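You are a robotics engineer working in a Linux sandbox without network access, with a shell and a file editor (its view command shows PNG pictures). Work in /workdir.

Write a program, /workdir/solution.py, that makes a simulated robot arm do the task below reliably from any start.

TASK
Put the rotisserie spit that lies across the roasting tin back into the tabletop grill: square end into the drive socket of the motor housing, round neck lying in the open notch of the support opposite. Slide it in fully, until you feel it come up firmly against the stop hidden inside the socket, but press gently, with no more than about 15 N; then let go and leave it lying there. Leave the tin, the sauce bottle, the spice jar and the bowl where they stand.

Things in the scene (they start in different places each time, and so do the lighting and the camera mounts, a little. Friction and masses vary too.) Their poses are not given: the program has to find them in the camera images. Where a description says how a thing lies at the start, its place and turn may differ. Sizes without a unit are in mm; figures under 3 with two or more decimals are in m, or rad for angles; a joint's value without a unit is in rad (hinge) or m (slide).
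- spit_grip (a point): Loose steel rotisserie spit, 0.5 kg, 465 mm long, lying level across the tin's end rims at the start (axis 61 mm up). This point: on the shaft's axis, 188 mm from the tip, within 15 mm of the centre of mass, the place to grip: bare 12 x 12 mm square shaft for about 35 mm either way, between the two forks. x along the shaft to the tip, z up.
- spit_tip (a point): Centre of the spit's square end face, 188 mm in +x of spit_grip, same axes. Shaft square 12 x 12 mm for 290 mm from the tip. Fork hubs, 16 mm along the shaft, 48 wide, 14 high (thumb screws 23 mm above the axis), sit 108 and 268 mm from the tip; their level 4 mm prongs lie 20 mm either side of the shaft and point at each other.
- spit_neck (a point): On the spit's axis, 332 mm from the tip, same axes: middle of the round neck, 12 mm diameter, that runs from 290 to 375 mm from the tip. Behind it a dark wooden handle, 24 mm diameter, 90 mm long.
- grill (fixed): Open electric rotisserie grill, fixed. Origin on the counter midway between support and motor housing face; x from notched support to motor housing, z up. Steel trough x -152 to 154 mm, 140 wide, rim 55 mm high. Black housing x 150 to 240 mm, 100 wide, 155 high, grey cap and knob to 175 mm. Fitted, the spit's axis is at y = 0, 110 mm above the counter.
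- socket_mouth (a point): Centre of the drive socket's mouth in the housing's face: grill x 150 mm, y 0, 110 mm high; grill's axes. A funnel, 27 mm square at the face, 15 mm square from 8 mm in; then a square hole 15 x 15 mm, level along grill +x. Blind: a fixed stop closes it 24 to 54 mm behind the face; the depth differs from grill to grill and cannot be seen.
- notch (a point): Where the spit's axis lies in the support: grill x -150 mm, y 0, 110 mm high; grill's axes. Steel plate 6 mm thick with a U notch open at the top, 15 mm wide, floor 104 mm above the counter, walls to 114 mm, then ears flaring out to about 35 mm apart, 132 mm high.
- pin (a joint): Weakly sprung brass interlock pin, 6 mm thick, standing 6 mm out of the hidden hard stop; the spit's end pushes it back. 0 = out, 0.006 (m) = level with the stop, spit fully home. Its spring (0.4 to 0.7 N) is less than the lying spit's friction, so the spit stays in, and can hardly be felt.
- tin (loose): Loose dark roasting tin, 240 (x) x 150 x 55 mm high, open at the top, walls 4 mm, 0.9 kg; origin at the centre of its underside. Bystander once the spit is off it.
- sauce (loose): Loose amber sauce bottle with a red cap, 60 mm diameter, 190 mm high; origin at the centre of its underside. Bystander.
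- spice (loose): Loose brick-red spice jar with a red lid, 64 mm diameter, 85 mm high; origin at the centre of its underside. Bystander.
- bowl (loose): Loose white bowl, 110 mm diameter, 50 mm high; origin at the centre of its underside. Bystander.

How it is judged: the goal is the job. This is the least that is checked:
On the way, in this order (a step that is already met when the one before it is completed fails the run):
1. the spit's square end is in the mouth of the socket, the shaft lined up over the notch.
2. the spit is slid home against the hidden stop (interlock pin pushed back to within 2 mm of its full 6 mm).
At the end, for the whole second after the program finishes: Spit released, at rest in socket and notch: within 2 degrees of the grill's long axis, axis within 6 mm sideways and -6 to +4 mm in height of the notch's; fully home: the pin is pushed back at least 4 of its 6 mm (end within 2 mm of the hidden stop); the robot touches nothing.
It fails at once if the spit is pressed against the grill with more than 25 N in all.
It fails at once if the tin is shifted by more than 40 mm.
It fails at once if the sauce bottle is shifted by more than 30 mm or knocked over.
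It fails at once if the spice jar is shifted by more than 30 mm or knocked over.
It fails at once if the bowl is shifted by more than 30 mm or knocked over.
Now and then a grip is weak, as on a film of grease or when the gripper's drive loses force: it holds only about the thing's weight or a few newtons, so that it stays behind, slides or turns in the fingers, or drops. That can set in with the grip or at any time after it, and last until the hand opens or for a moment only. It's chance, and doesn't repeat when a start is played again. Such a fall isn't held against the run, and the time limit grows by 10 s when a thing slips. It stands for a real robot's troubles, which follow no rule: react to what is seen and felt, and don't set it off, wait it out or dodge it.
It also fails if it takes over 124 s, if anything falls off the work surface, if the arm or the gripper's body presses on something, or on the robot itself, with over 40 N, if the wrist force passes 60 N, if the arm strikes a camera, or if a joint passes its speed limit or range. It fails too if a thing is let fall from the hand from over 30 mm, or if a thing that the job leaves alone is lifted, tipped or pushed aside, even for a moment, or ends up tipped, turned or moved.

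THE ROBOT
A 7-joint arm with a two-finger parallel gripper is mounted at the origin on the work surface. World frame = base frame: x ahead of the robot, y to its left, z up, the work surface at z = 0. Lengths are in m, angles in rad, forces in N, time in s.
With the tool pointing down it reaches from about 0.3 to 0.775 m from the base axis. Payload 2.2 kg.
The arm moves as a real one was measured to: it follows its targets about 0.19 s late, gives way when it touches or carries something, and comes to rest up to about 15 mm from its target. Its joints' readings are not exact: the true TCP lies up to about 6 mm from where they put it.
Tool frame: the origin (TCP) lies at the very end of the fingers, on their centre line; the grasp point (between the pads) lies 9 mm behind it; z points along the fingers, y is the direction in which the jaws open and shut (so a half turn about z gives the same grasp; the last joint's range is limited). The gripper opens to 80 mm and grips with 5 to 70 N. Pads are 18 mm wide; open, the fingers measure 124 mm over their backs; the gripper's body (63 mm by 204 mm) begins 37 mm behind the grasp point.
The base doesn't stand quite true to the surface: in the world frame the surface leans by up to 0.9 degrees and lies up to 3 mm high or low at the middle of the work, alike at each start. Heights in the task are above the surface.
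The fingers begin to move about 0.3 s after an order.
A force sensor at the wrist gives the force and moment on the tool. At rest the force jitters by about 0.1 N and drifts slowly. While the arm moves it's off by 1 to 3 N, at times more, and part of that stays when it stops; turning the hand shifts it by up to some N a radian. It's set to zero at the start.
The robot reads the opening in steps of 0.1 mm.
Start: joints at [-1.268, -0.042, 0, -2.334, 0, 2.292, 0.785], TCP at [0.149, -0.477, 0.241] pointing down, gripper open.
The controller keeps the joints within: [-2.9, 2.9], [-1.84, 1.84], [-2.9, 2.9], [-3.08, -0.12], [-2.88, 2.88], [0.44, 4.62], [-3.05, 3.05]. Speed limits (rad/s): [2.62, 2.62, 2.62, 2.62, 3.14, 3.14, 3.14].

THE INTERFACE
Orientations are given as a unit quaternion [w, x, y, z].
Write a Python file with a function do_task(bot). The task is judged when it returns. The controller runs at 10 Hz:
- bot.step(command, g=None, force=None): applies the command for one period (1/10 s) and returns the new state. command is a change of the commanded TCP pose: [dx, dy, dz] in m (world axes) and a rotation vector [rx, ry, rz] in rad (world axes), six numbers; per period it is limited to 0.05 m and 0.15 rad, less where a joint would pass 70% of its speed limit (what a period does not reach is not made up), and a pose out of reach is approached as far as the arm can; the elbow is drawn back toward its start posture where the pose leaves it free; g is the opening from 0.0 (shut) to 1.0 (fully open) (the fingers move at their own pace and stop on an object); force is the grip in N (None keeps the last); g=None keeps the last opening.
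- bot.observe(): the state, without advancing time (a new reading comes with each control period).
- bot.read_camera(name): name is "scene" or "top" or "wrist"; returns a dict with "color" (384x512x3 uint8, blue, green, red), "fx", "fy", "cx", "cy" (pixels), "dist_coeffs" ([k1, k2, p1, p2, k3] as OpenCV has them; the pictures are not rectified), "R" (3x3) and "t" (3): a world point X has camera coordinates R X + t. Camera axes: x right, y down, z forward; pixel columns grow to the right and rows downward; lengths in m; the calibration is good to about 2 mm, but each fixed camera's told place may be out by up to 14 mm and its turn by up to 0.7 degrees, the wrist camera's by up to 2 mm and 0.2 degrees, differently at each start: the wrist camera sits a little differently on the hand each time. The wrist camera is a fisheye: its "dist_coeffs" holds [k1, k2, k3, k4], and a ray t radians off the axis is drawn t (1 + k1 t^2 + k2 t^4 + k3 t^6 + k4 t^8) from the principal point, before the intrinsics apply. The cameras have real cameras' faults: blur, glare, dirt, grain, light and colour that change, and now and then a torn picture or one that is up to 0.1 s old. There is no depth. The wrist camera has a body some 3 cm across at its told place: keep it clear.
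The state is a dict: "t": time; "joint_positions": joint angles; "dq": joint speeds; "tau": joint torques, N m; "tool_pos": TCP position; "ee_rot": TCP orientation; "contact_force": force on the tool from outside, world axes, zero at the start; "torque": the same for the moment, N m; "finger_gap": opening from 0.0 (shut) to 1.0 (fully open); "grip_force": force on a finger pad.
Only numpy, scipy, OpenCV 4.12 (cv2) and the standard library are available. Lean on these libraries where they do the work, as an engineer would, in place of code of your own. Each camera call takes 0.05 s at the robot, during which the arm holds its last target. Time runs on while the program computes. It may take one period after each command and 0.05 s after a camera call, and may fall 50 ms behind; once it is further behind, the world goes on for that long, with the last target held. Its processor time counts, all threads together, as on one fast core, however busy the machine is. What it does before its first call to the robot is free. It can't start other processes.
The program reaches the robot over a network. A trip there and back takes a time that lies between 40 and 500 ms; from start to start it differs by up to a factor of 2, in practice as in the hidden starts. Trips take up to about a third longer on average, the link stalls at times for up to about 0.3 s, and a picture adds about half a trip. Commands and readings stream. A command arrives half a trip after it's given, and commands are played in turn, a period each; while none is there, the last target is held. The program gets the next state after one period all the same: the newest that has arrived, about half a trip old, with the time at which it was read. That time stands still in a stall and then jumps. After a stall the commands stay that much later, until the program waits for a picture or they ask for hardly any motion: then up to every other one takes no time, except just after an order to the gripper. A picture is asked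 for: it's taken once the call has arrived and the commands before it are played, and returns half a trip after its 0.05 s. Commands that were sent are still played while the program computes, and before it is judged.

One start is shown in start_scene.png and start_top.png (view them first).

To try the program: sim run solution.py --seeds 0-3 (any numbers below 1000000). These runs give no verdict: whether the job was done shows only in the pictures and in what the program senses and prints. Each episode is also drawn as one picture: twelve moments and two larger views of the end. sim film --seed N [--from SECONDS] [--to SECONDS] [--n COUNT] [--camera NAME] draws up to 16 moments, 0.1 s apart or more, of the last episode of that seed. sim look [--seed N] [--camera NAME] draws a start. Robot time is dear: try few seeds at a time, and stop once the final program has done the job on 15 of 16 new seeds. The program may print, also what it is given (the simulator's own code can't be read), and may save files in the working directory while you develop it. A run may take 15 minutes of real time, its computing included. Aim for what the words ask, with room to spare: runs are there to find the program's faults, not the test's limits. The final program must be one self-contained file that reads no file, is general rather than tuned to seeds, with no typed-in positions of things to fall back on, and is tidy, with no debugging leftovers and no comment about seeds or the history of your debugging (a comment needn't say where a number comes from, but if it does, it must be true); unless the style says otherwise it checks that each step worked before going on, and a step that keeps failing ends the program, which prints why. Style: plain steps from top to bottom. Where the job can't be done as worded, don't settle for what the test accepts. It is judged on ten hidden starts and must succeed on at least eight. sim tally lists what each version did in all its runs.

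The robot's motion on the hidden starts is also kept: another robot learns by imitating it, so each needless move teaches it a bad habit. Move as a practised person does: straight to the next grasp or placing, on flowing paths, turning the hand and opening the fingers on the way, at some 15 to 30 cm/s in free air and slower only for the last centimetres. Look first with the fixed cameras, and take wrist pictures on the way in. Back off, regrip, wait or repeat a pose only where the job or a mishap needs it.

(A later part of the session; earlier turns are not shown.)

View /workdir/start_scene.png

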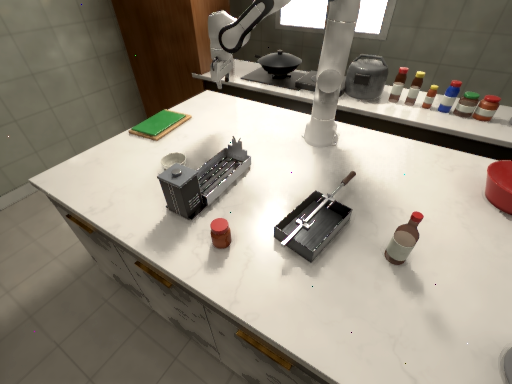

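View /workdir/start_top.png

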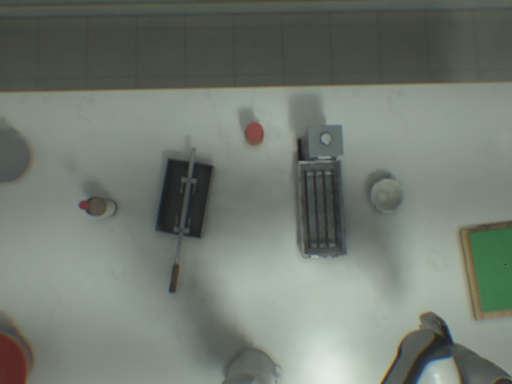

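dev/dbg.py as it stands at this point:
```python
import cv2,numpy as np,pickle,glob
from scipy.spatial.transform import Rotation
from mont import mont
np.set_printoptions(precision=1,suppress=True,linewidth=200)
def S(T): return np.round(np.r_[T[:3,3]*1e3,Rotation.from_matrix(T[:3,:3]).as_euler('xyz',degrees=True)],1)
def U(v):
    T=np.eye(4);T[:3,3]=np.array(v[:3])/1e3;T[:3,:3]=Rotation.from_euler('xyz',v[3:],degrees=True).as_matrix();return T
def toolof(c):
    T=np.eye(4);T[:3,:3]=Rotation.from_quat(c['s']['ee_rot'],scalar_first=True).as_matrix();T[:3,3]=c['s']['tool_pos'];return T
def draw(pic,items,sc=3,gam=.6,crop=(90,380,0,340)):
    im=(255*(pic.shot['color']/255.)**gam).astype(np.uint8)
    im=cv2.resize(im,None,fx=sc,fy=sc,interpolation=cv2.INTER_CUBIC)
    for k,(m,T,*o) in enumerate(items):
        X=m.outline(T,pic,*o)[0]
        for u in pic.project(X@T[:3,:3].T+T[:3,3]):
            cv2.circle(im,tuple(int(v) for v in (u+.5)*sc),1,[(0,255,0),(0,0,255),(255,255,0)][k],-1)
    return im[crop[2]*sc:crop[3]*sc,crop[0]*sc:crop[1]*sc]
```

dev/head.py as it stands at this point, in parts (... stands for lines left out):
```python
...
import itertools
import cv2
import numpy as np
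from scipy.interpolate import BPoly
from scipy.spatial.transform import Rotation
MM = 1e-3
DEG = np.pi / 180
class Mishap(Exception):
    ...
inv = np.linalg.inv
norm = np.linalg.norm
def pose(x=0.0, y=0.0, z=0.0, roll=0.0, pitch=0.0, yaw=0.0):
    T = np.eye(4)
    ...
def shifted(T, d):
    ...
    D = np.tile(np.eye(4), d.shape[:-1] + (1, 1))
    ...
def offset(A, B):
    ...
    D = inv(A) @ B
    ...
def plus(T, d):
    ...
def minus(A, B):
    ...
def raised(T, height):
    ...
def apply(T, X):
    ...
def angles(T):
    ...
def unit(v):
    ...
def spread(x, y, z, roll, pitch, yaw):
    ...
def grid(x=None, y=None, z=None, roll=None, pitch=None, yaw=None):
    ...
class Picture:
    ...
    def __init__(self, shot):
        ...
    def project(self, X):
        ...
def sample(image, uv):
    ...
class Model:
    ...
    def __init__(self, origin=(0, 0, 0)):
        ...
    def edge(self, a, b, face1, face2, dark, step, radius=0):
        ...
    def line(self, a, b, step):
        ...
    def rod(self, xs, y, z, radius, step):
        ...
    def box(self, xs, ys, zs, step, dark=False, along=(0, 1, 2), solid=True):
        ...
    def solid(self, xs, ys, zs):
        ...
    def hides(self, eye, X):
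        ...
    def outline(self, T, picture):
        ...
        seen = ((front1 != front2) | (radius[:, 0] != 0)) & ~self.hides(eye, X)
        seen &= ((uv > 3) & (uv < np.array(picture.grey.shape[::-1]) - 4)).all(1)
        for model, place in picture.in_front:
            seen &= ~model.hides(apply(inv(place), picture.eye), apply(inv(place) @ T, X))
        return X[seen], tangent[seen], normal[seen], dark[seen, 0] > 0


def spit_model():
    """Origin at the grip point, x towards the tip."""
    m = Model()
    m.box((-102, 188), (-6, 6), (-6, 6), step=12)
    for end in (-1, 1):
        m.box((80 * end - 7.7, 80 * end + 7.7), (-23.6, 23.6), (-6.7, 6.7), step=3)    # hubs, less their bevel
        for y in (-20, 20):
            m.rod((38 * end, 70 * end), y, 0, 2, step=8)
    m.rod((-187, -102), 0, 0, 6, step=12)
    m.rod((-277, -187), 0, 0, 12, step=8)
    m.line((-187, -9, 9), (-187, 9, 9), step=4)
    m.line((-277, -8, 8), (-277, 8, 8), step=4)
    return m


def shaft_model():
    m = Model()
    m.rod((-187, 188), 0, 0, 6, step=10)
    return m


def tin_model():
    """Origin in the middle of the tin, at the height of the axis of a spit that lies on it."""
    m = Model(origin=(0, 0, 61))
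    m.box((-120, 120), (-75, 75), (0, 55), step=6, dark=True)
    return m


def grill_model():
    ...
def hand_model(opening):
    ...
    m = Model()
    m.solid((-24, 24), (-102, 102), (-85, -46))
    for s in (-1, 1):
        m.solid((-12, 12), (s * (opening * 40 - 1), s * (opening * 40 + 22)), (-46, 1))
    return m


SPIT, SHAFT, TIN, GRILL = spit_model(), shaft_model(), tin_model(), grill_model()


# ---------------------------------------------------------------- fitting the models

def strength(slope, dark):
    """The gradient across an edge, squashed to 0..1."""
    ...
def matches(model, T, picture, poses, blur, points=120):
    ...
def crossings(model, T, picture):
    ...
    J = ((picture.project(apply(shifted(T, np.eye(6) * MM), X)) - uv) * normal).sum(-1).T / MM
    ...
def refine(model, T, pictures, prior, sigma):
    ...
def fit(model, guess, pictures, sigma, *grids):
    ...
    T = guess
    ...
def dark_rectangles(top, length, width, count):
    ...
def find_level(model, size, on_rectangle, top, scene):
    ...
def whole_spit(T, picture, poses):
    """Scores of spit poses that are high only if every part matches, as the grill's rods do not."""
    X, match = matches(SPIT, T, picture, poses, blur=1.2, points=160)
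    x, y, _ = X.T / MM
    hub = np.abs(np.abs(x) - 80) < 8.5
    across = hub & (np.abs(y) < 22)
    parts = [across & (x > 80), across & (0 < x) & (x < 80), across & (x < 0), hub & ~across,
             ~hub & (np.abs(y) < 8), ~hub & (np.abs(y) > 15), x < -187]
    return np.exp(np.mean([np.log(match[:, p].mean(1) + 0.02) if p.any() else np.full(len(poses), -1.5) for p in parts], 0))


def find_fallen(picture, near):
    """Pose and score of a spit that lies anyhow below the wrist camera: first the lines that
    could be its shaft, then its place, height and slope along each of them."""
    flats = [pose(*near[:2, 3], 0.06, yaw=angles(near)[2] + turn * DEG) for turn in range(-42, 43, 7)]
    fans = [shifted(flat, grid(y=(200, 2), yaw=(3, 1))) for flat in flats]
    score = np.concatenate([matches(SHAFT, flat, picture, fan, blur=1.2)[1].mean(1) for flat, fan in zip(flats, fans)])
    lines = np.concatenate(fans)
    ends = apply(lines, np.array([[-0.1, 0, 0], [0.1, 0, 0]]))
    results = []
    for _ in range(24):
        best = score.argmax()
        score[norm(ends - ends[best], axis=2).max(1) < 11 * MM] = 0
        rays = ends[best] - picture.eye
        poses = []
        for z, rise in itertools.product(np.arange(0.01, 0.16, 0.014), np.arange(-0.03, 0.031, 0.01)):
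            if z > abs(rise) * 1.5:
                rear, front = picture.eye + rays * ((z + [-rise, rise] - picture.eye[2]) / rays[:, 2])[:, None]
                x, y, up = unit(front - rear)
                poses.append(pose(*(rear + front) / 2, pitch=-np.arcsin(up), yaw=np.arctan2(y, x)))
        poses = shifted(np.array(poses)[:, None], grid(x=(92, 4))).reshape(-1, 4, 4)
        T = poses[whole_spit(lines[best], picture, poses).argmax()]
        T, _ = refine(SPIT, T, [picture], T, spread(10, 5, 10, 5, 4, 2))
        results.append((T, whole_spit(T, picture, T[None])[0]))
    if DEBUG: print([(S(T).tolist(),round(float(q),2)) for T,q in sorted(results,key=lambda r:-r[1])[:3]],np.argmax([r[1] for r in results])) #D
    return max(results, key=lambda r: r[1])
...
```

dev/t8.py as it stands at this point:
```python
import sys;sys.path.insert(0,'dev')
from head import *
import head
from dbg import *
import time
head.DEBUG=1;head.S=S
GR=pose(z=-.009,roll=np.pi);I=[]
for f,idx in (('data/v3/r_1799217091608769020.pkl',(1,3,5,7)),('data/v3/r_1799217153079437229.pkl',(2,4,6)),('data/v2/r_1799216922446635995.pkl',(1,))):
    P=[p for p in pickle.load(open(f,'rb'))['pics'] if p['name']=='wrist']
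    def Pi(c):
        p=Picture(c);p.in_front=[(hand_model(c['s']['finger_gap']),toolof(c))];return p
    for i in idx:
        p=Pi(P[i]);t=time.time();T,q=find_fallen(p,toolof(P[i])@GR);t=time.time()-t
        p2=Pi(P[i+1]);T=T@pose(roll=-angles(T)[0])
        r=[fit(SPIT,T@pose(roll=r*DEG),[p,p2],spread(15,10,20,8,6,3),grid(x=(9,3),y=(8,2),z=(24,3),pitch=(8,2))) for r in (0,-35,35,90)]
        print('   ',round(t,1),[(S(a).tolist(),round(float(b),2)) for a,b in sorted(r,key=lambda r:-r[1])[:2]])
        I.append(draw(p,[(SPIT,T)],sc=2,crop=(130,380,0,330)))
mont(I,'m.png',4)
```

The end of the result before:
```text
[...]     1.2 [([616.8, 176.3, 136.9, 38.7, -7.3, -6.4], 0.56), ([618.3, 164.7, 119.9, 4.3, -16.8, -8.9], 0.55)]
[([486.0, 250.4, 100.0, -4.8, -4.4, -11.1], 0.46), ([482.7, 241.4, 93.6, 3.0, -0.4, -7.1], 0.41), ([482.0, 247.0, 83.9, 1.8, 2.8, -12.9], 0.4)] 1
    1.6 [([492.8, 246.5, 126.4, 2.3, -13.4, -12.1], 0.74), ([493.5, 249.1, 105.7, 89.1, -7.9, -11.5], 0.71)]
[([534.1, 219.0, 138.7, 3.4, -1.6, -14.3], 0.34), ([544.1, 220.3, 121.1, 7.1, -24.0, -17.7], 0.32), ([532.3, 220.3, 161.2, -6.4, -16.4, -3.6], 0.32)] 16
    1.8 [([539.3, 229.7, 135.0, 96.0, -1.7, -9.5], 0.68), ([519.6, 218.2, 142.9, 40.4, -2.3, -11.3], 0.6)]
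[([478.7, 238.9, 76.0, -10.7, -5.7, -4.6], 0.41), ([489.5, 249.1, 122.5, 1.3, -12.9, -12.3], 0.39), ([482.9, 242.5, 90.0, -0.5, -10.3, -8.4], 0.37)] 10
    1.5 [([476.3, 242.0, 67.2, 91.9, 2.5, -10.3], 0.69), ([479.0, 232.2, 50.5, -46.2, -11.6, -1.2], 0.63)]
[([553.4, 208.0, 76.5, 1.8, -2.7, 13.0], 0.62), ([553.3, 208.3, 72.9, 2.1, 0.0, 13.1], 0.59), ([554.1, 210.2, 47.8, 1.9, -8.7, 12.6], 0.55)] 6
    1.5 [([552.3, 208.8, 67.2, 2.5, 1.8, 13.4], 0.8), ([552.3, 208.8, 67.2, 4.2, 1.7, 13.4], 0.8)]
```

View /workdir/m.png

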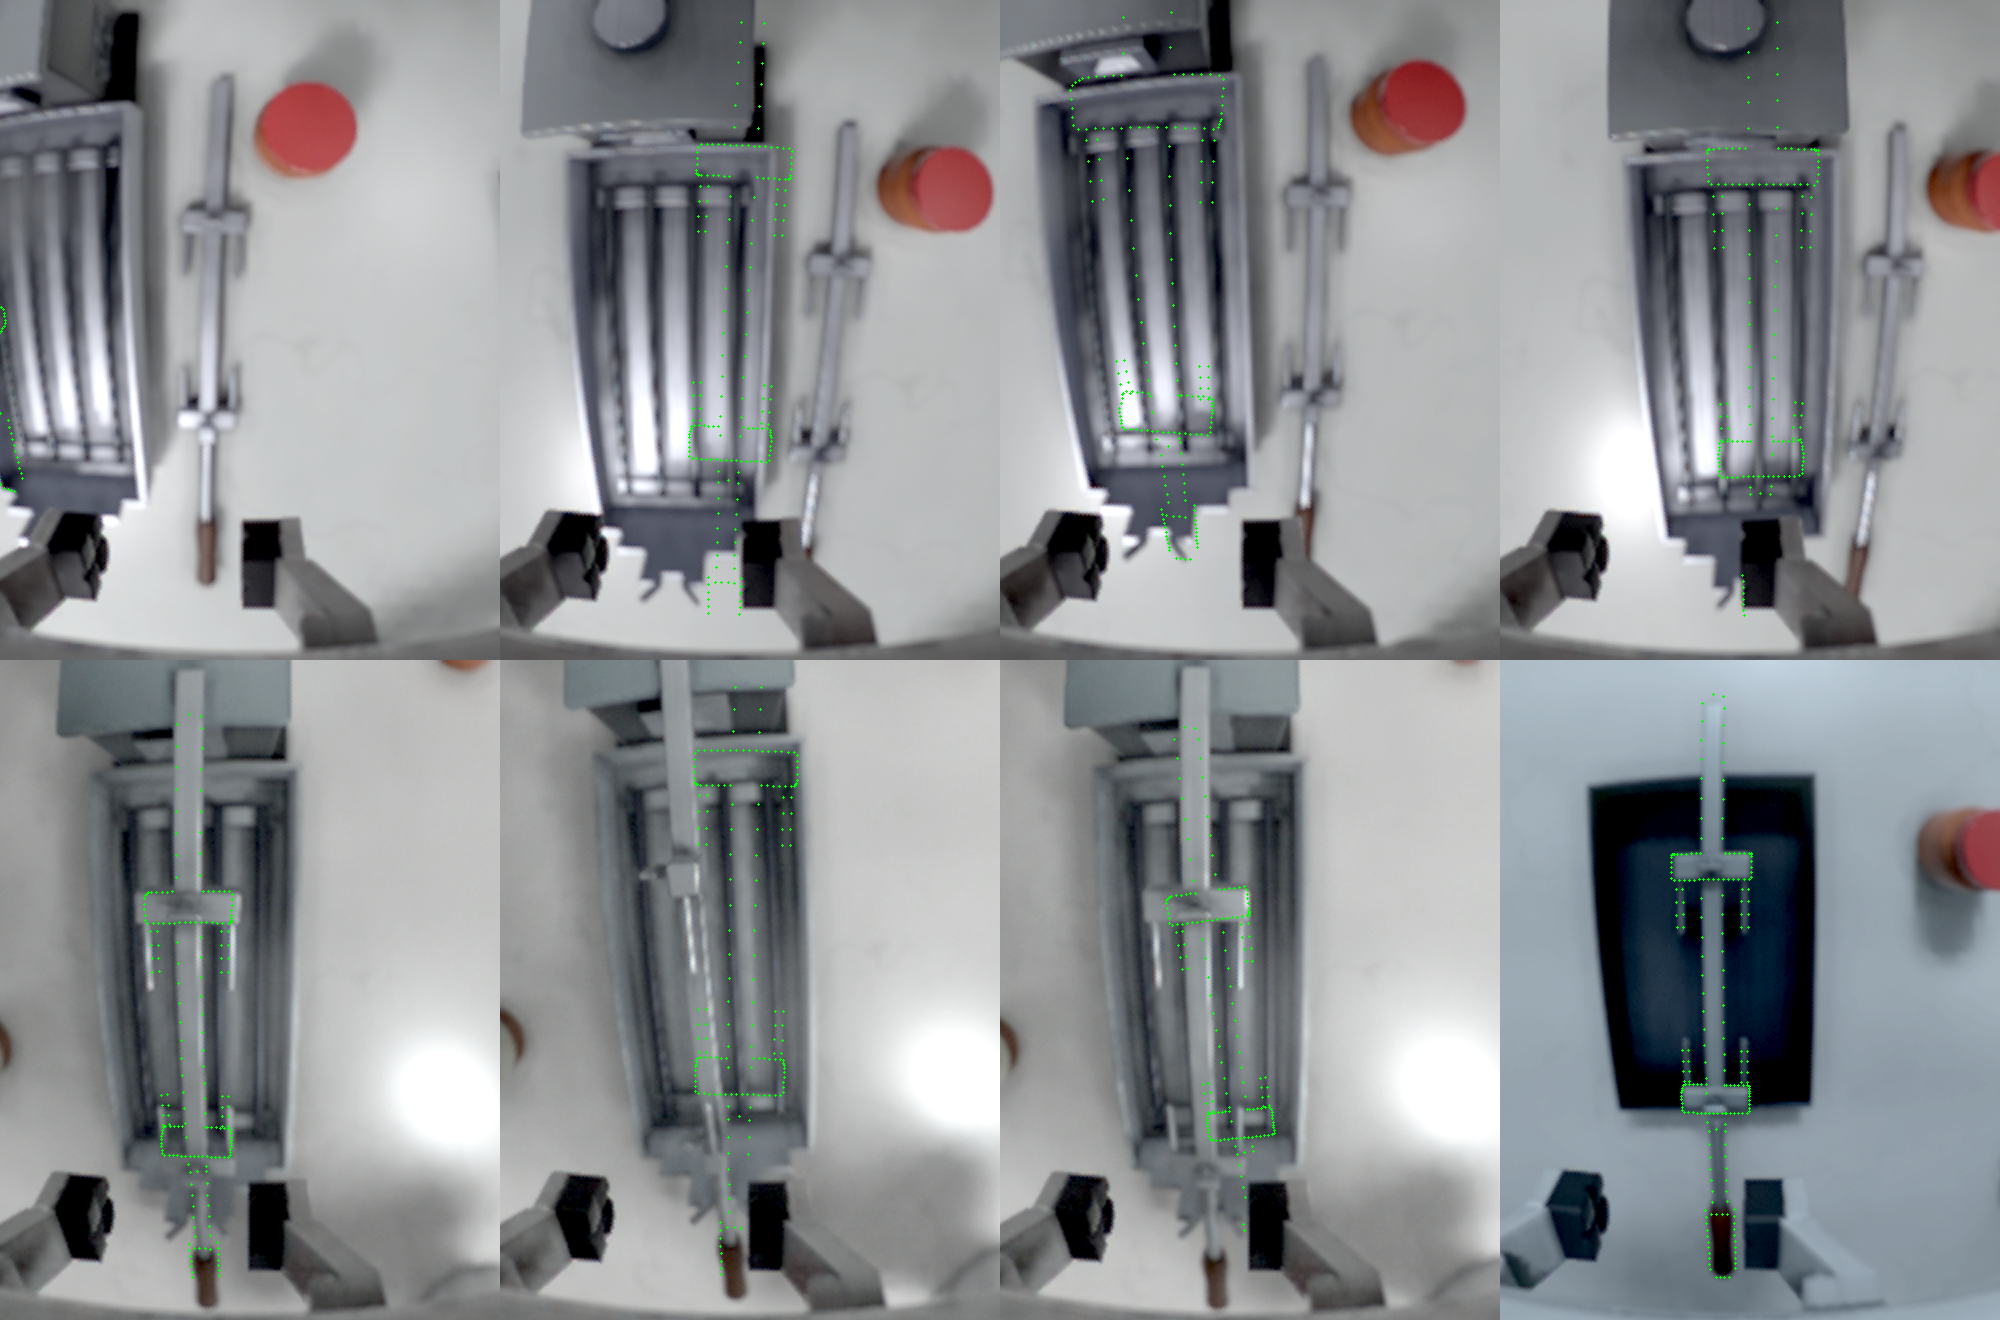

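```bash
cd /workdir; python3 - <<'E'
s=open('dev/head.py').read()
def rep(a,b):
    global s
    assert s.count(a)==1,(a,s.count(a)); s=s.replace(a,b)
a=s.index('def shaft_model');b=s.index('def tin_model');s=s[:a]+s[b:]
rep("SPIT, SHAFT, TIN, GRILL = spit_model(), shaft_model(), tin","SPIT, TIN, GRILL = spit_model(), tin")
s=s[:s.index('def find_fallen')]+'''def brown_bars(picture, near, count):
    """Level poses, 60 mm up, of the brown patches most like the handle of a spit at about near."""
    cell = 2 * MM
    plane = pose(*near[:2, 3], 0.06, yaw=angles(near)[2]) @ pose(x=-0.42, y=-0.22)
    x, y = np.meshgrid(np.arange(190) * cell, np.arange(220) * cell)
    blue, green, red = np.moveaxis(sample(picture.shot["color"].astype(np.float32),
                                          picture.project(apply(plane, np.dstack([x, y, 0 * x])))), -1, 0)
    brown = cv2.GaussianBlur((2 * red - green - blue) / (red + green + blue + 40), (0, 0), 1.5)
    brown = cv2.morphologyEx(brown, cv2.MORPH_TOPHAT, np.ones((25, 1), np.uint8))    # only what is narrow
    bar, bars = cv2.blur(brown, (31, 7)), []
    for _ in range(count):
        _, level, _, (u, v) = cv2.minMaxLoc(bar)
        cv2.circle(bar, (u, v), 35, 0, -1)
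        window = np.hypot(x - u * cell, y - v * cell) < 75 * MM
        m = cv2.moments((window & (brown > 0.6 * level)).astype(np.uint8))
        if m["m00"] > 0:
            bars.append(plane @ pose(m["m10"] / m["m00"] * cell, m["m01"] / m["m00"] * cell,
                                     yaw=np.arctan2(2 * m["mu11"], m["mu20"] - m["mu02"]) / 2))
    return bars


def find_fallen(picture, near):
    """Pose and score of a spit that lies anyhow below the wrist camera: first its handle, by
    colour, then the height and direction at which the rest matches the edges."""
    results = [(near, 0.0)]
    for bar, roll in itertools.product(brown_bars(picture, near, count=2), (0, 90 * DEG)):
        ray = bar[:3, 3] - picture.eye
        handles = np.array([plus(bar, np.r_[ray * (z - bar[2, 3]) / ray[2], 0, 0, 0]) for z in np.arange(0.01, 0.16, 0.01)])
        from_handle = pose(x=232 * MM, roll=roll)
        poses = shifted(handles[:, None], grid(x=(6, 6), pitch=(21, 3), yaw=(12, 0.75))).reshape(-1, 4, 4) @ from_handle
        tip_height = poses[:, 2, 3] + 188 * MM * poses[:, 2, 0]
        poses = poses[(tip_height > -0.015) & (tip_height < 0.2)]
        for i in np.argsort(-whole_spit(bar @ from_handle, picture, poses))[:6]:
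            T, _ = refine(SPIT, poses[i], [picture], poses[i], spread(10, 5, 10, 5, 4, 2))
            results.append((T, whole_spit(T, picture, T[None])[0]))
    if DEBUG: print([(S(T).tolist(),round(float(q),2)) for T,q in sorted(results,key=lambda r:-r[1])[:2]],np.round([r[1] for r in results],2).tolist()) #D
    return max(results, key=lambda r: r[1])
DEBUG=0 #D


'''
rep("blur=1.2, points=160","blur=1.2, points=130")
open('dev/head.py','w').write(s)
E
python3 dev/t8.py
```

View /workdir/m.png

```text
[([610.8, 77.5, 111.9, 96.8, -5.6, -3.4], 0.49), ([607.8, 73.4, 138.7, 98.1, -10.2, -4.1], 0.49)] [0.0, 0.41, 0.41, 0.4, 0.39, 0.41, 0.36, 0.44, 0.27, 0.49, 0.47, 0.46, 0.49, 0.25, 0.32, 0.25, 0.23, 0.27, 0.24, 0.22, 0.24, 0.23, 0.22, 0.23, 0.21]
    2.8 [([603.2, 92.1, 106.2, 83.5, -7.9, 3.1], 0.47), ([600.0, 86.6, 119.2, -30.5, -11.2, 0.3], 0.43)]
[([478.3, 129.2, 26.4, 94.5, 4.2, 20.5], 0.45), ([694.1, 179.0, 116.9, 100.5, -23.5, -13.0], 0.43)] [0.0, 0.25, 0.25, 0.24, 0.25, 0.24, 0.24, 0.3, 0.45, 0.42, 0.38, 0.37, 0.37, 0.28, 0.27, 0.28, 0.28, 0.28, 0.24, 0.29, 0.43, 0.29, 0.27, 0.26, 0.31]
    2.1 [([484.7, 119.0, 21.0, 93.6, -0.1, 18.1], 0.48), ([484.8, 135.6, 43.1, 8.1, -2.3, 21.3], 0.38)]
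[([592.2, 128.9, 60.2, 88.8, -4.0, 7.9], 0.37), ([590.9, 128.6, 66.7, 89.4, -5.6, 7.8], 0.36)] [0.0, 0.27, 0.29, 0.27, 0.23, 0.26, 0.25, 0.36, 0.37, 0.36, 0.24, 0.21, 0.32, 0.16, 0.17, 0.16, 0.16, 0.18, 0.18, 0.28, 0.28, 0.28, 0.18, 0.27, 0.21]
    2.0 [([597.8, 143.4, 47.5, 42.0, 9.9, 10.8], 0.5), ([600.9, 152.8, 52.0, 84.6, -2.2, 15.9], 0.47)]
[([614.2, 133.8, 112.7, 96.4, -6.8, 3.3], 0.43), ([613.3, 135.2, 124.7, 93.4, -6.0, 2.5], 0.41)] [0.0, 0.31, 0.32, 0.32, 0.29, 0.31, 0.3, 0.41, 0.43, 0.23, 0.28, 0.23, 0.41, 0.25, 0.28, 0.29, 0.22, 0.23, 0.23, 0.27, 0.3, 0.33, 0.41, 0.37, 0.32]
    2.3 [([613.8, 144.6, 118.2, 89.6, -4.3, -2.5], 0.59), ([604.4, 146.9, 104.5, 40.9, -7.9, 2.7], 0.53)]
[([485.7, 250.6, 99.0, -4.8, -4.0, -11.1], 0.47), ([485.8, 250.7, 99.2, -4.9, -4.0, -11.1], 0.46)] [0.0, 0.46, 0.32, 0.42, 0.47, 0.42, 0.44, 0.37, 0.43, 0.25, 0.33, 0.42, 0.37, 0.15, 0.12, 0.1, 0.15, 0.12, 0.13, 0.18, 0.19, 0.21, 0.23, 0.19, 0.18]
    2.4 [([492.8, 246.5, 126.3, 2.3, -13.4, -12.1], 0.73), ([493.7, 249.0, 106.1, 89.2, -8.1, -11.5], 0.7)]
[([518.2, 234.9, 79.4, 91.5, 14.8, -11.2], 0.6), ([525.3, 233.4, 95.0, 90.7, 9.9, -11.3], 0.57)] [0.0, 0.4, 0.39, 0.39, 0.38, 0.38, 0.33, 0.6, 0.5, 0.57, 0.51, 0.52, 0.55, 0.18, 0.16, 0.15, 0.15, 0.16, 0.15, 0.16, 0.19, 0.19, 0.21, 0.19, 0.2]
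    2.5 [([521.3, 235.4, 71.0, 91.6, 14.2, -11.4], 0.66), ([522.3, 254.9, 69.5, 25.3, 12.7, -6.6], 0.59)]
[([483.7, 252.0, 101.0, -6.1, -4.9, -11.4], 0.45), ([473.0, 237.4, 35.0, 93.8, 14.7, -14.9], 0.43)] [0.0, 0.4, 0.43, 0.45, 0.38, 0.4, 0.41, 0.41, 0.43, 0.36, 0.32, 0.26, 0.31, 0.15, 0.16, 0.14, 0.14, 0.16, 0.16, 0.14, 0.19, 0.14, 0.1, 0.21, 0.13]
    2.4 [([489.8, 248.8, 125.5, 2.3, -13.9, -12.3], 0.73), ([489.3, 249.3, 127.0, 14.8, -11.6, -12.0], 0.73)]
[([553.3, 208.0, 76.6, 1.9, -2.7, 13.0], 0.61), ([553.3, 208.1, 75.3, 2.3, -2.1, 13.0], 0.6)] [0.0, 0.6, 0.61, 0.51, 0.51, 0.5, 0.6, 0.43, 0.43, 0.43, 0.36, 0.48, 0.23, 0.14, 0.14, 0.16, 0.15, 0.13, 0.12, 0.14, 0.14, 0.13, 0.14, 0.15, 0.09]
    2.3 [([552.3, 208.8, 67.2, 2.4, 1.8, 13.4], 0.8), ([552.3, 208.8, 67.2, 4.2, 1.7, 13.4], 0.8)]
```

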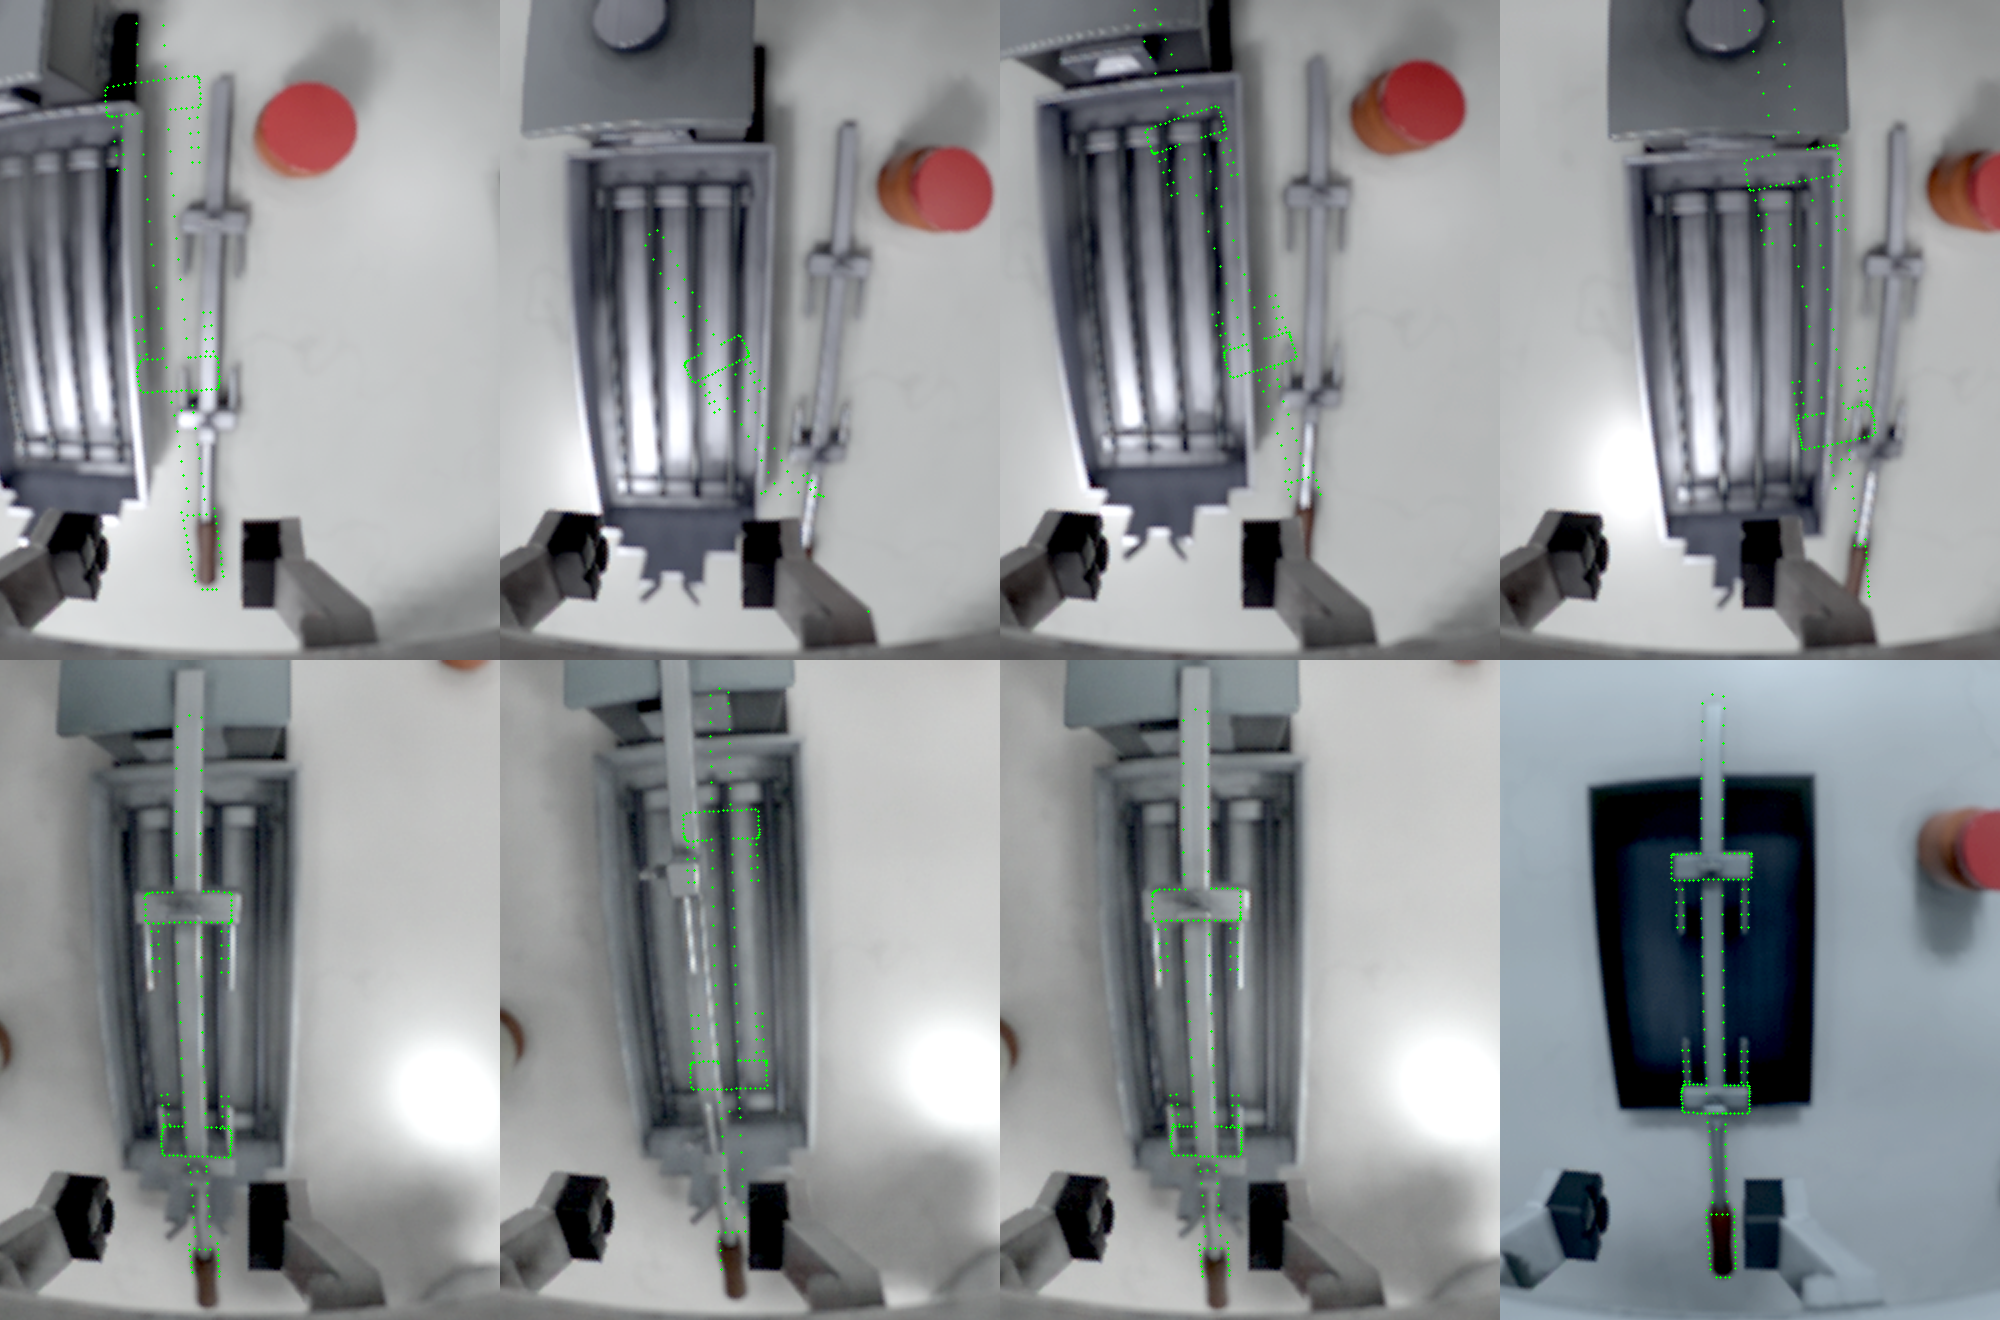

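```bash
cd /workdir; python3 - <<'E'
s=open('dev/head.py').read()
def rep(a,b):
    global s
    assert s.count(a)==1,(a,s.count(a)); s=s.replace(a,b)
a=s.index('def spit_model');b=s.index('def tin_model')
open('dev/oldspit.py','w').write('from head import *\n'+s[a:b].replace('spit_model','old_model'))
s=s[:a]+'''def spit_model():
    """Origin at the grip point, x towards the tip. Of the square parts only the top faces, less
    their bevel, are drawn: the sides are often as dark as the background."""
    m = Model()
    m.solid((-102, 188), (-6, 6), (-6, 6))
    for s in (-1, 1):
        m.line((-102, 5.7 * s, 6), (188, 5.7 * s, 6), step=12)
        m.solid((72 * s, 88 * s), (-24, 24), (-7, 7))
        for t in (-1, 1):
            m.line((80 * s + 7.6 * t, -23, 7), (80 * s + 7.6 * t, 23, 7), step=3)
            m.line((73 * s, 23.6 * t, 7), (87 * s, 23.6 * t, 7), step=3)
            m.rod((38 * s, 70 * s), 20 * t, 0, 2, step=8)
    m.line((188, -5, 6), (188, 5, 6), step=3)
    m.rod((-187, -102), 0, 0, 6, step=12)
    m.rod((-277, -187), 0, 0, 12, step=8)
    m.line((-187, -9, 9), (-187, 9, 9), step=4)
    m.line((-277, -8, 8), (-277, 8, 8), step=4)
    return m


'''+s[b:]
rep("for bar, roll in itertools.product(brown_bars(picture, near, count=2), (0, 90 * DEG)):","for bar in brown_bars(picture, near, count=2):")
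rep("pose(x=232 * MM, roll=roll)","pose(x=232 * MM)")
rep("[:6]:","[:10]:")
open('dev/head.py','w').write(s)
E
sed -i 's/for r in (0,-35,35,90)/for r in (0,-30,30)/' dev/t8.py; python3 dev/t8.py
cat > dev/t9.py <<'E'
import sys;sys.path.insert(0,'dev')
from head import *
from oldspit import old_model
from dbg import *
GR=pose(z=-.009,roll=np.pi);OLD=old_model();R=[]
for f in sorted(glob.glob('data/v[23]/r_*')):
    d=pickle.load(open(f,'rb'));C=d['pics']
    top,sc=Picture(C[0]),Picture(C[1])
    spit,q0=find_level(SPIT,(240,150),pose(x=-25*MM,z=61*MM),top,sc); sock,q1=find_level(GRILL,(380,140),pose(x=.11,z=.11),top,sc)
    def P(c):
        p=Picture(c);p.in_front=[(hand_model(c['s']['finger_gap']),toolof(c))];return p
    p=P(C[2]);print(f[-12:],round(q0,2),round(q1,2))
    for m in (OLD,SPIT):
        s,q=fit(m,spit,[p],spread(30,30,8,.3,3,3),grid(x=(36,3),y=(36,2),yaw=(2,1)),grid(x=(3,1),y=(2,1),z=(6,1.5)))
        tin,q2=fit(TIN,s@pose(.025),[p],spread(40,40,8,1,1,10),grid(x=(30,5),y=(24,3),yaw=(8,2)),grid(z=(6,2)))
        out=f'  rel {S(inv(tin)@s)[[0,1,2,4]]} {q:.2f} {q2:.2f}'
        if C[3]['s']['finger_gap']<.16:
            i=[k for k,l in enumerate(d['log']) if l[3]['finger_gap']<.16][0]; tg=toolof({'s':d['log'][i][3]})
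            s2=shifted(tin,offset(tin,s)*[1,1,0,0,0,1]); h=shifted(GR,offset(tg@GR,s2)*[1,0,1,0,1,0])
            p3=P(C[3]);T=toolof(C[3])
            for sg in (.2,8):
                a,q=fit(m,T@h,[p3],spread(5,2,4,.3,sg,.3),grid(x=(8,1),y=(3,1),z=(4,1))); out+=f'  held {S(inv(T@h)@a)[[0,1,2,4]]} {q:.2f}'
        print(out)
E
python3 dev/t9.py
```

View /workdir/m.png

```text
[([534.9, 69.0, 14.2, -1.9, -1.4, -8.7], 0.45), ([534.6, 69.4, 12.8, -0.2, -1.2, -8.7], 0.44)] [0.0, 0.44, 0.44, 0.4, 0.44, 0.44, 0.44, 0.44, 0.44, 0.39, 0.45, 0.28, 0.31, 0.28, 0.28, 0.25, 0.31, 0.3, 0.24, 0.28, 0.24]
    2.1 [([533.6, 69.2, 9.7, -5.0, -0.9, -8.9], 0.7), ([533.9, 69.7, 10.4, -0.0, -0.8, -8.8], 0.7)]
[([410.5, 137.5, 58.6, -7.8, -6.4, 20.9], 0.28), ([707.4, 177.7, 32.7, 0.3, -0.1, -9.8], 0.27)] [0.0, 0.28, 0.23, 0.25, 0.26, 0.25, 0.25, 0.25, 0.26, 0.26, 0.25, 0.27, 0.27, 0.27, 0.25, 0.25, 0.25, 0.23, 0.25, 0.26, 0.24]
    1.1 [([401.7, 134.2, 39.4, -9.1, -10.4, 22.5], 0.51), ([402.8, 127.7, 38.3, -31.2, -4.4, 24.3], 0.5)]
[([591.8, 114.7, 143.7, 0.6, -21.1, 4.1], 0.36), ([593.0, 121.7, 145.8, -18.3, -23.5, 5.7], 0.34)] [0.0, 0.34, 0.29, 0.26, 0.36, 0.25, 0.29, 0.25, 0.3, 0.32, 0.25, 0.31, 0.26, 0.33, 0.26, 0.26, 0.32, 0.26, 0.24, 0.25, 0.26]
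    1.7 [([588.2, 129.3, 124.5, 37.6, -26.0, -1.8], 0.48), ([584.0, 122.4, 138.4, -33.3, -24.6, 6.1], 0.46)]
[([539.5, 73.3, 20.8, 2.7, -3.1, -8.6], 0.4), ([539.0, 72.7, 18.6, 2.4, -2.4, -8.8], 0.4)] [0.0, 0.3, 0.29, 0.32, 0.33, 0.4, 0.4, 0.32, 0.4, 0.4, 0.4, 0.3, 0.3, 0.21, 0.28, 0.27, 0.27, 0.22, 0.3, 0.31, 0.2]
    1.4 [([535.5, 71.2, 11.3, 2.3, 0.3, -9.6], 0.69), ([537.5, 79.4, 0.8, 38.1, -3.8, -8.2], 0.68)]
[([492.1, 244.4, 138.2, 1.3, -10.4, -11.9], 0.49), ([491.7, 244.7, 136.6, 1.6, -9.8, -11.8], 0.49)] [0.0, 0.49, 0.45, 0.45, 0.42, 0.42, 0.49, 0.45, 0.45, 0.4, 0.49, 0.15, 0.16, 0.15, 0.15, 0.16, 0.13, 0.16, 0.16, 0.15, 0.13]
    1.3 [([490.9, 245.6, 135.9, 1.4, -8.9, -11.7], 0.76), ([492.6, 246.9, 129.3, 11.2, -12.1, -12.0], 0.73)]
[([536.4, 218.6, 138.3, 2.0, 3.4, -14.0], 0.4), ([536.4, 218.5, 138.5, 1.8, 3.3, -14.0], 0.4)] [0.0, 0.36, 0.4, 0.4, 0.39, 0.38, 0.37, 0.37, 0.36, 0.28, 0.36, 0.16, 0.16, 0.15, 0.17, 0.16, 0.15, 0.16, 0.18, 0.16, 0.16]
    1.3 [([532.0, 215.1, 134.1, -22.3, 1.2, -10.5], 0.62), ([534.5, 220.5, 122.3, -5.6, -0.9, -14.1], 0.6)]
[([489.5, 246.7, 138.4, 0.6, -10.6, -12.1], 0.5), ([489.5, 246.8, 138.2, 0.8, -10.5, -12.1], 0.5)] [0.0, 0.5, 0.44, 0.42, 0.46, 0.5, 0.42, 0.42, 0.44, 0.39, 0.42, 0.17, 0.17, 0.16, 0.17, 0.14, 0.16, 0.17, 0.17, 0.17, 0.17]
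    1.3 [([488.0, 247.9, 135.8, 1.9, -9.2, -11.9], 0.76), ([489.8, 249.4, 127.9, 12.1, -12.7, -12.2], 0.74)]
[([553.6, 209.0, 62.8, 1.5, -0.7, 13.1], 0.62), ([553.6, 208.9, 62.8, 1.4, -0.7, 13.1], 0.62)] [0.0, 0.62, 0.62, 0.62, 0.62, 0.61, 0.62, 0.62, 0.49, 0.49, 0.49, 0.16, 0.16, 0.16, 0.16, 0.17, 0.18, 0.18, 0.17, 0.17, 0.18]
    1.2 [([552.5, 209.0, 64.0, 2.4, -0.5, 13.2], 0.82), ([552.5, 209.0, 64.3, 1.8, -0.7, 13.1], 0.82)]
36705024.pkl 0.84 0.73
  rel [-21.9  -2.6   0.9   0.9] 0.77 0.85  held [-3.5  1.8 -1.4  0. ] 0.79  held [-3.5  1.8 -1.2  0.1] 0.80
  rel [-22.7  -3.    1.1  -0.1] 0.86 0.85  held [-2.4  2.1 -1.5  0. ] 0.83  held [-2.5  2.  -0.8  0.7] 0.82
37748392.pkl 0.85 0.76
  rel [-20.2   1.8   4.2   0.2] 0.83 0.87  held [-3.4 -1.   3.   0. ] 0.85  held [-3.5 -1.   3.5  0.5] 0.85
  rel [-20.5   1.8   4.1  -0.8] 0.84 0.87  held [-2.9 -0.9  3.1  0. ] 0.84  held [-3.  -1.   4.   0.8] 0.84
38575220.pkl 0.85 0.7
  rel [-32.7   5.2   0.2   2.7] 0.73 0.81  held [-3.5  3.3  1.9 -0. ] 0.84  held [-3.2  2.8  3.6  1.7] 0.85
  rel [-34.2   4.8   0.8   1.6] 0.78 0.81  held [-1.1  2.9  1.5  0.1] 0.84  held [-1.4  3.   3.9  2.5] 0.84
40046556.pkl 0.83 0.73
  rel [-20.3   8.2   3.2   1. ] 0.80 0.84  held [-4.5  0.2  1.2 -0. ] 0.80  held [-4.6  0.   2.4  0.9] 0.79
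  rel [-22.4   7.9   4.5   1.3] 0.83 0.84  held [-2.4  0.2  1.2  0.1] 0.79  held [-2.5 -0.   2.7  1.4] 0.79
46631273.pkl 0.85 0.74
  rel [-17.6   3.6   2.6   2.6] 0.80 0.86  held [-2.4  0.4 -1.4  0. ] 0.84  held [-3.1  0.5 -0.2  3.3] 0.85
  rel [-18.    3.3   1.9   1.7] 0.86 0.86  held [-1.8  0.3 -1.5  0. ] 0.86  held [-2.4  0.4 -0.7  2.4] 0.87
46635995.pkl 0.87 0.78
  rel [-16.4  -4.1  -4.4  -2.8] 0.74 0.88
  rel [-18.8  -5.1   1.6   1.2] 0.84 0.89
46680044.pkl 0.84 0.79
  rel [-25.3  -9.1   3.1   0.2] 0.81 0.84  held [-1.4 -0.1  3.4  0. ] 0.77  held [-1.4 -0.2  4.4  0.9] 0.78
  rel [-26.   -9.3   4.1  -1.2] 0.82 0.84  held [-0.4  0.   3.3  0.1] 0.78  held [-0.5 -0.1  5.2  1.7] 0.79
47599055.pkl 0.85 0.76
  rel [-20.4   1.8   3.7   0.2] 0.84 0.87  held [-1.9 -0.2  4.1  0. ] 0.79  held [-1.9 -0.2  4.1  0. ] 0.80
  rel [-20.7   1.8   3.7  -0.7] 0.84 0.87  held [-2.4  1.  -0.   0. ] 0.79  held [-2.5  1.   1.2  0.9] 0.78
39191823.pkl 0.87 0.73
  rel [-19.2   0.4  -0.6  -3.2] 0.79 0.85  held [-2.4  0.8  0.8  0. ] 0.74  held [-2.6  0.4  4.1  2.4] 0.76
  rel [-22.8  -0.    3.4  -0.5] 0.83 0.86  held [-1.9  0.6  1.   0. ] 0.78  held [-2.1  0.4  3.7  2. ] 0.79
39311405.pkl 0.8 0.72
  rel [-21.8  -6.7   4.3   0.5] 0.82 0.83  held [-1.8  1.6  3.4 -0. ] 0.78  held [-1.7  1.7  2.9 -0.4] 0.78
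  rel [-22.2  -6.9   4.3  -0.2] 0.84 0.83  held [-1.2  1.5  3.6 -0. ] 0.81  held [-1.2  1.5  3.4 -0.2] 0.81
08769020.pkl 0.84 0.78
  rel [-17.7   7.7   5.2   2. ] 0.85 0.87
  rel [-18.4   7.8   3.9   0.6] 0.84 0.87
79437229.pkl 0.85 0.69
  rel [-19.9  -2.8   5.6   1.6] 0.79 0.84  held [ 1.9 -0.7 -2.7  0. ] 0.57  held [ 1.5 -0.6  2.   4.1] 0.59
  rel [-20.8  -2.9   4.3  -0.7] 0.81 0.84  held [ 3.6 -2.8  2.3  0. ] 0.64  held [ 3.4 -2.9  4.1  1.6] 0.65
```

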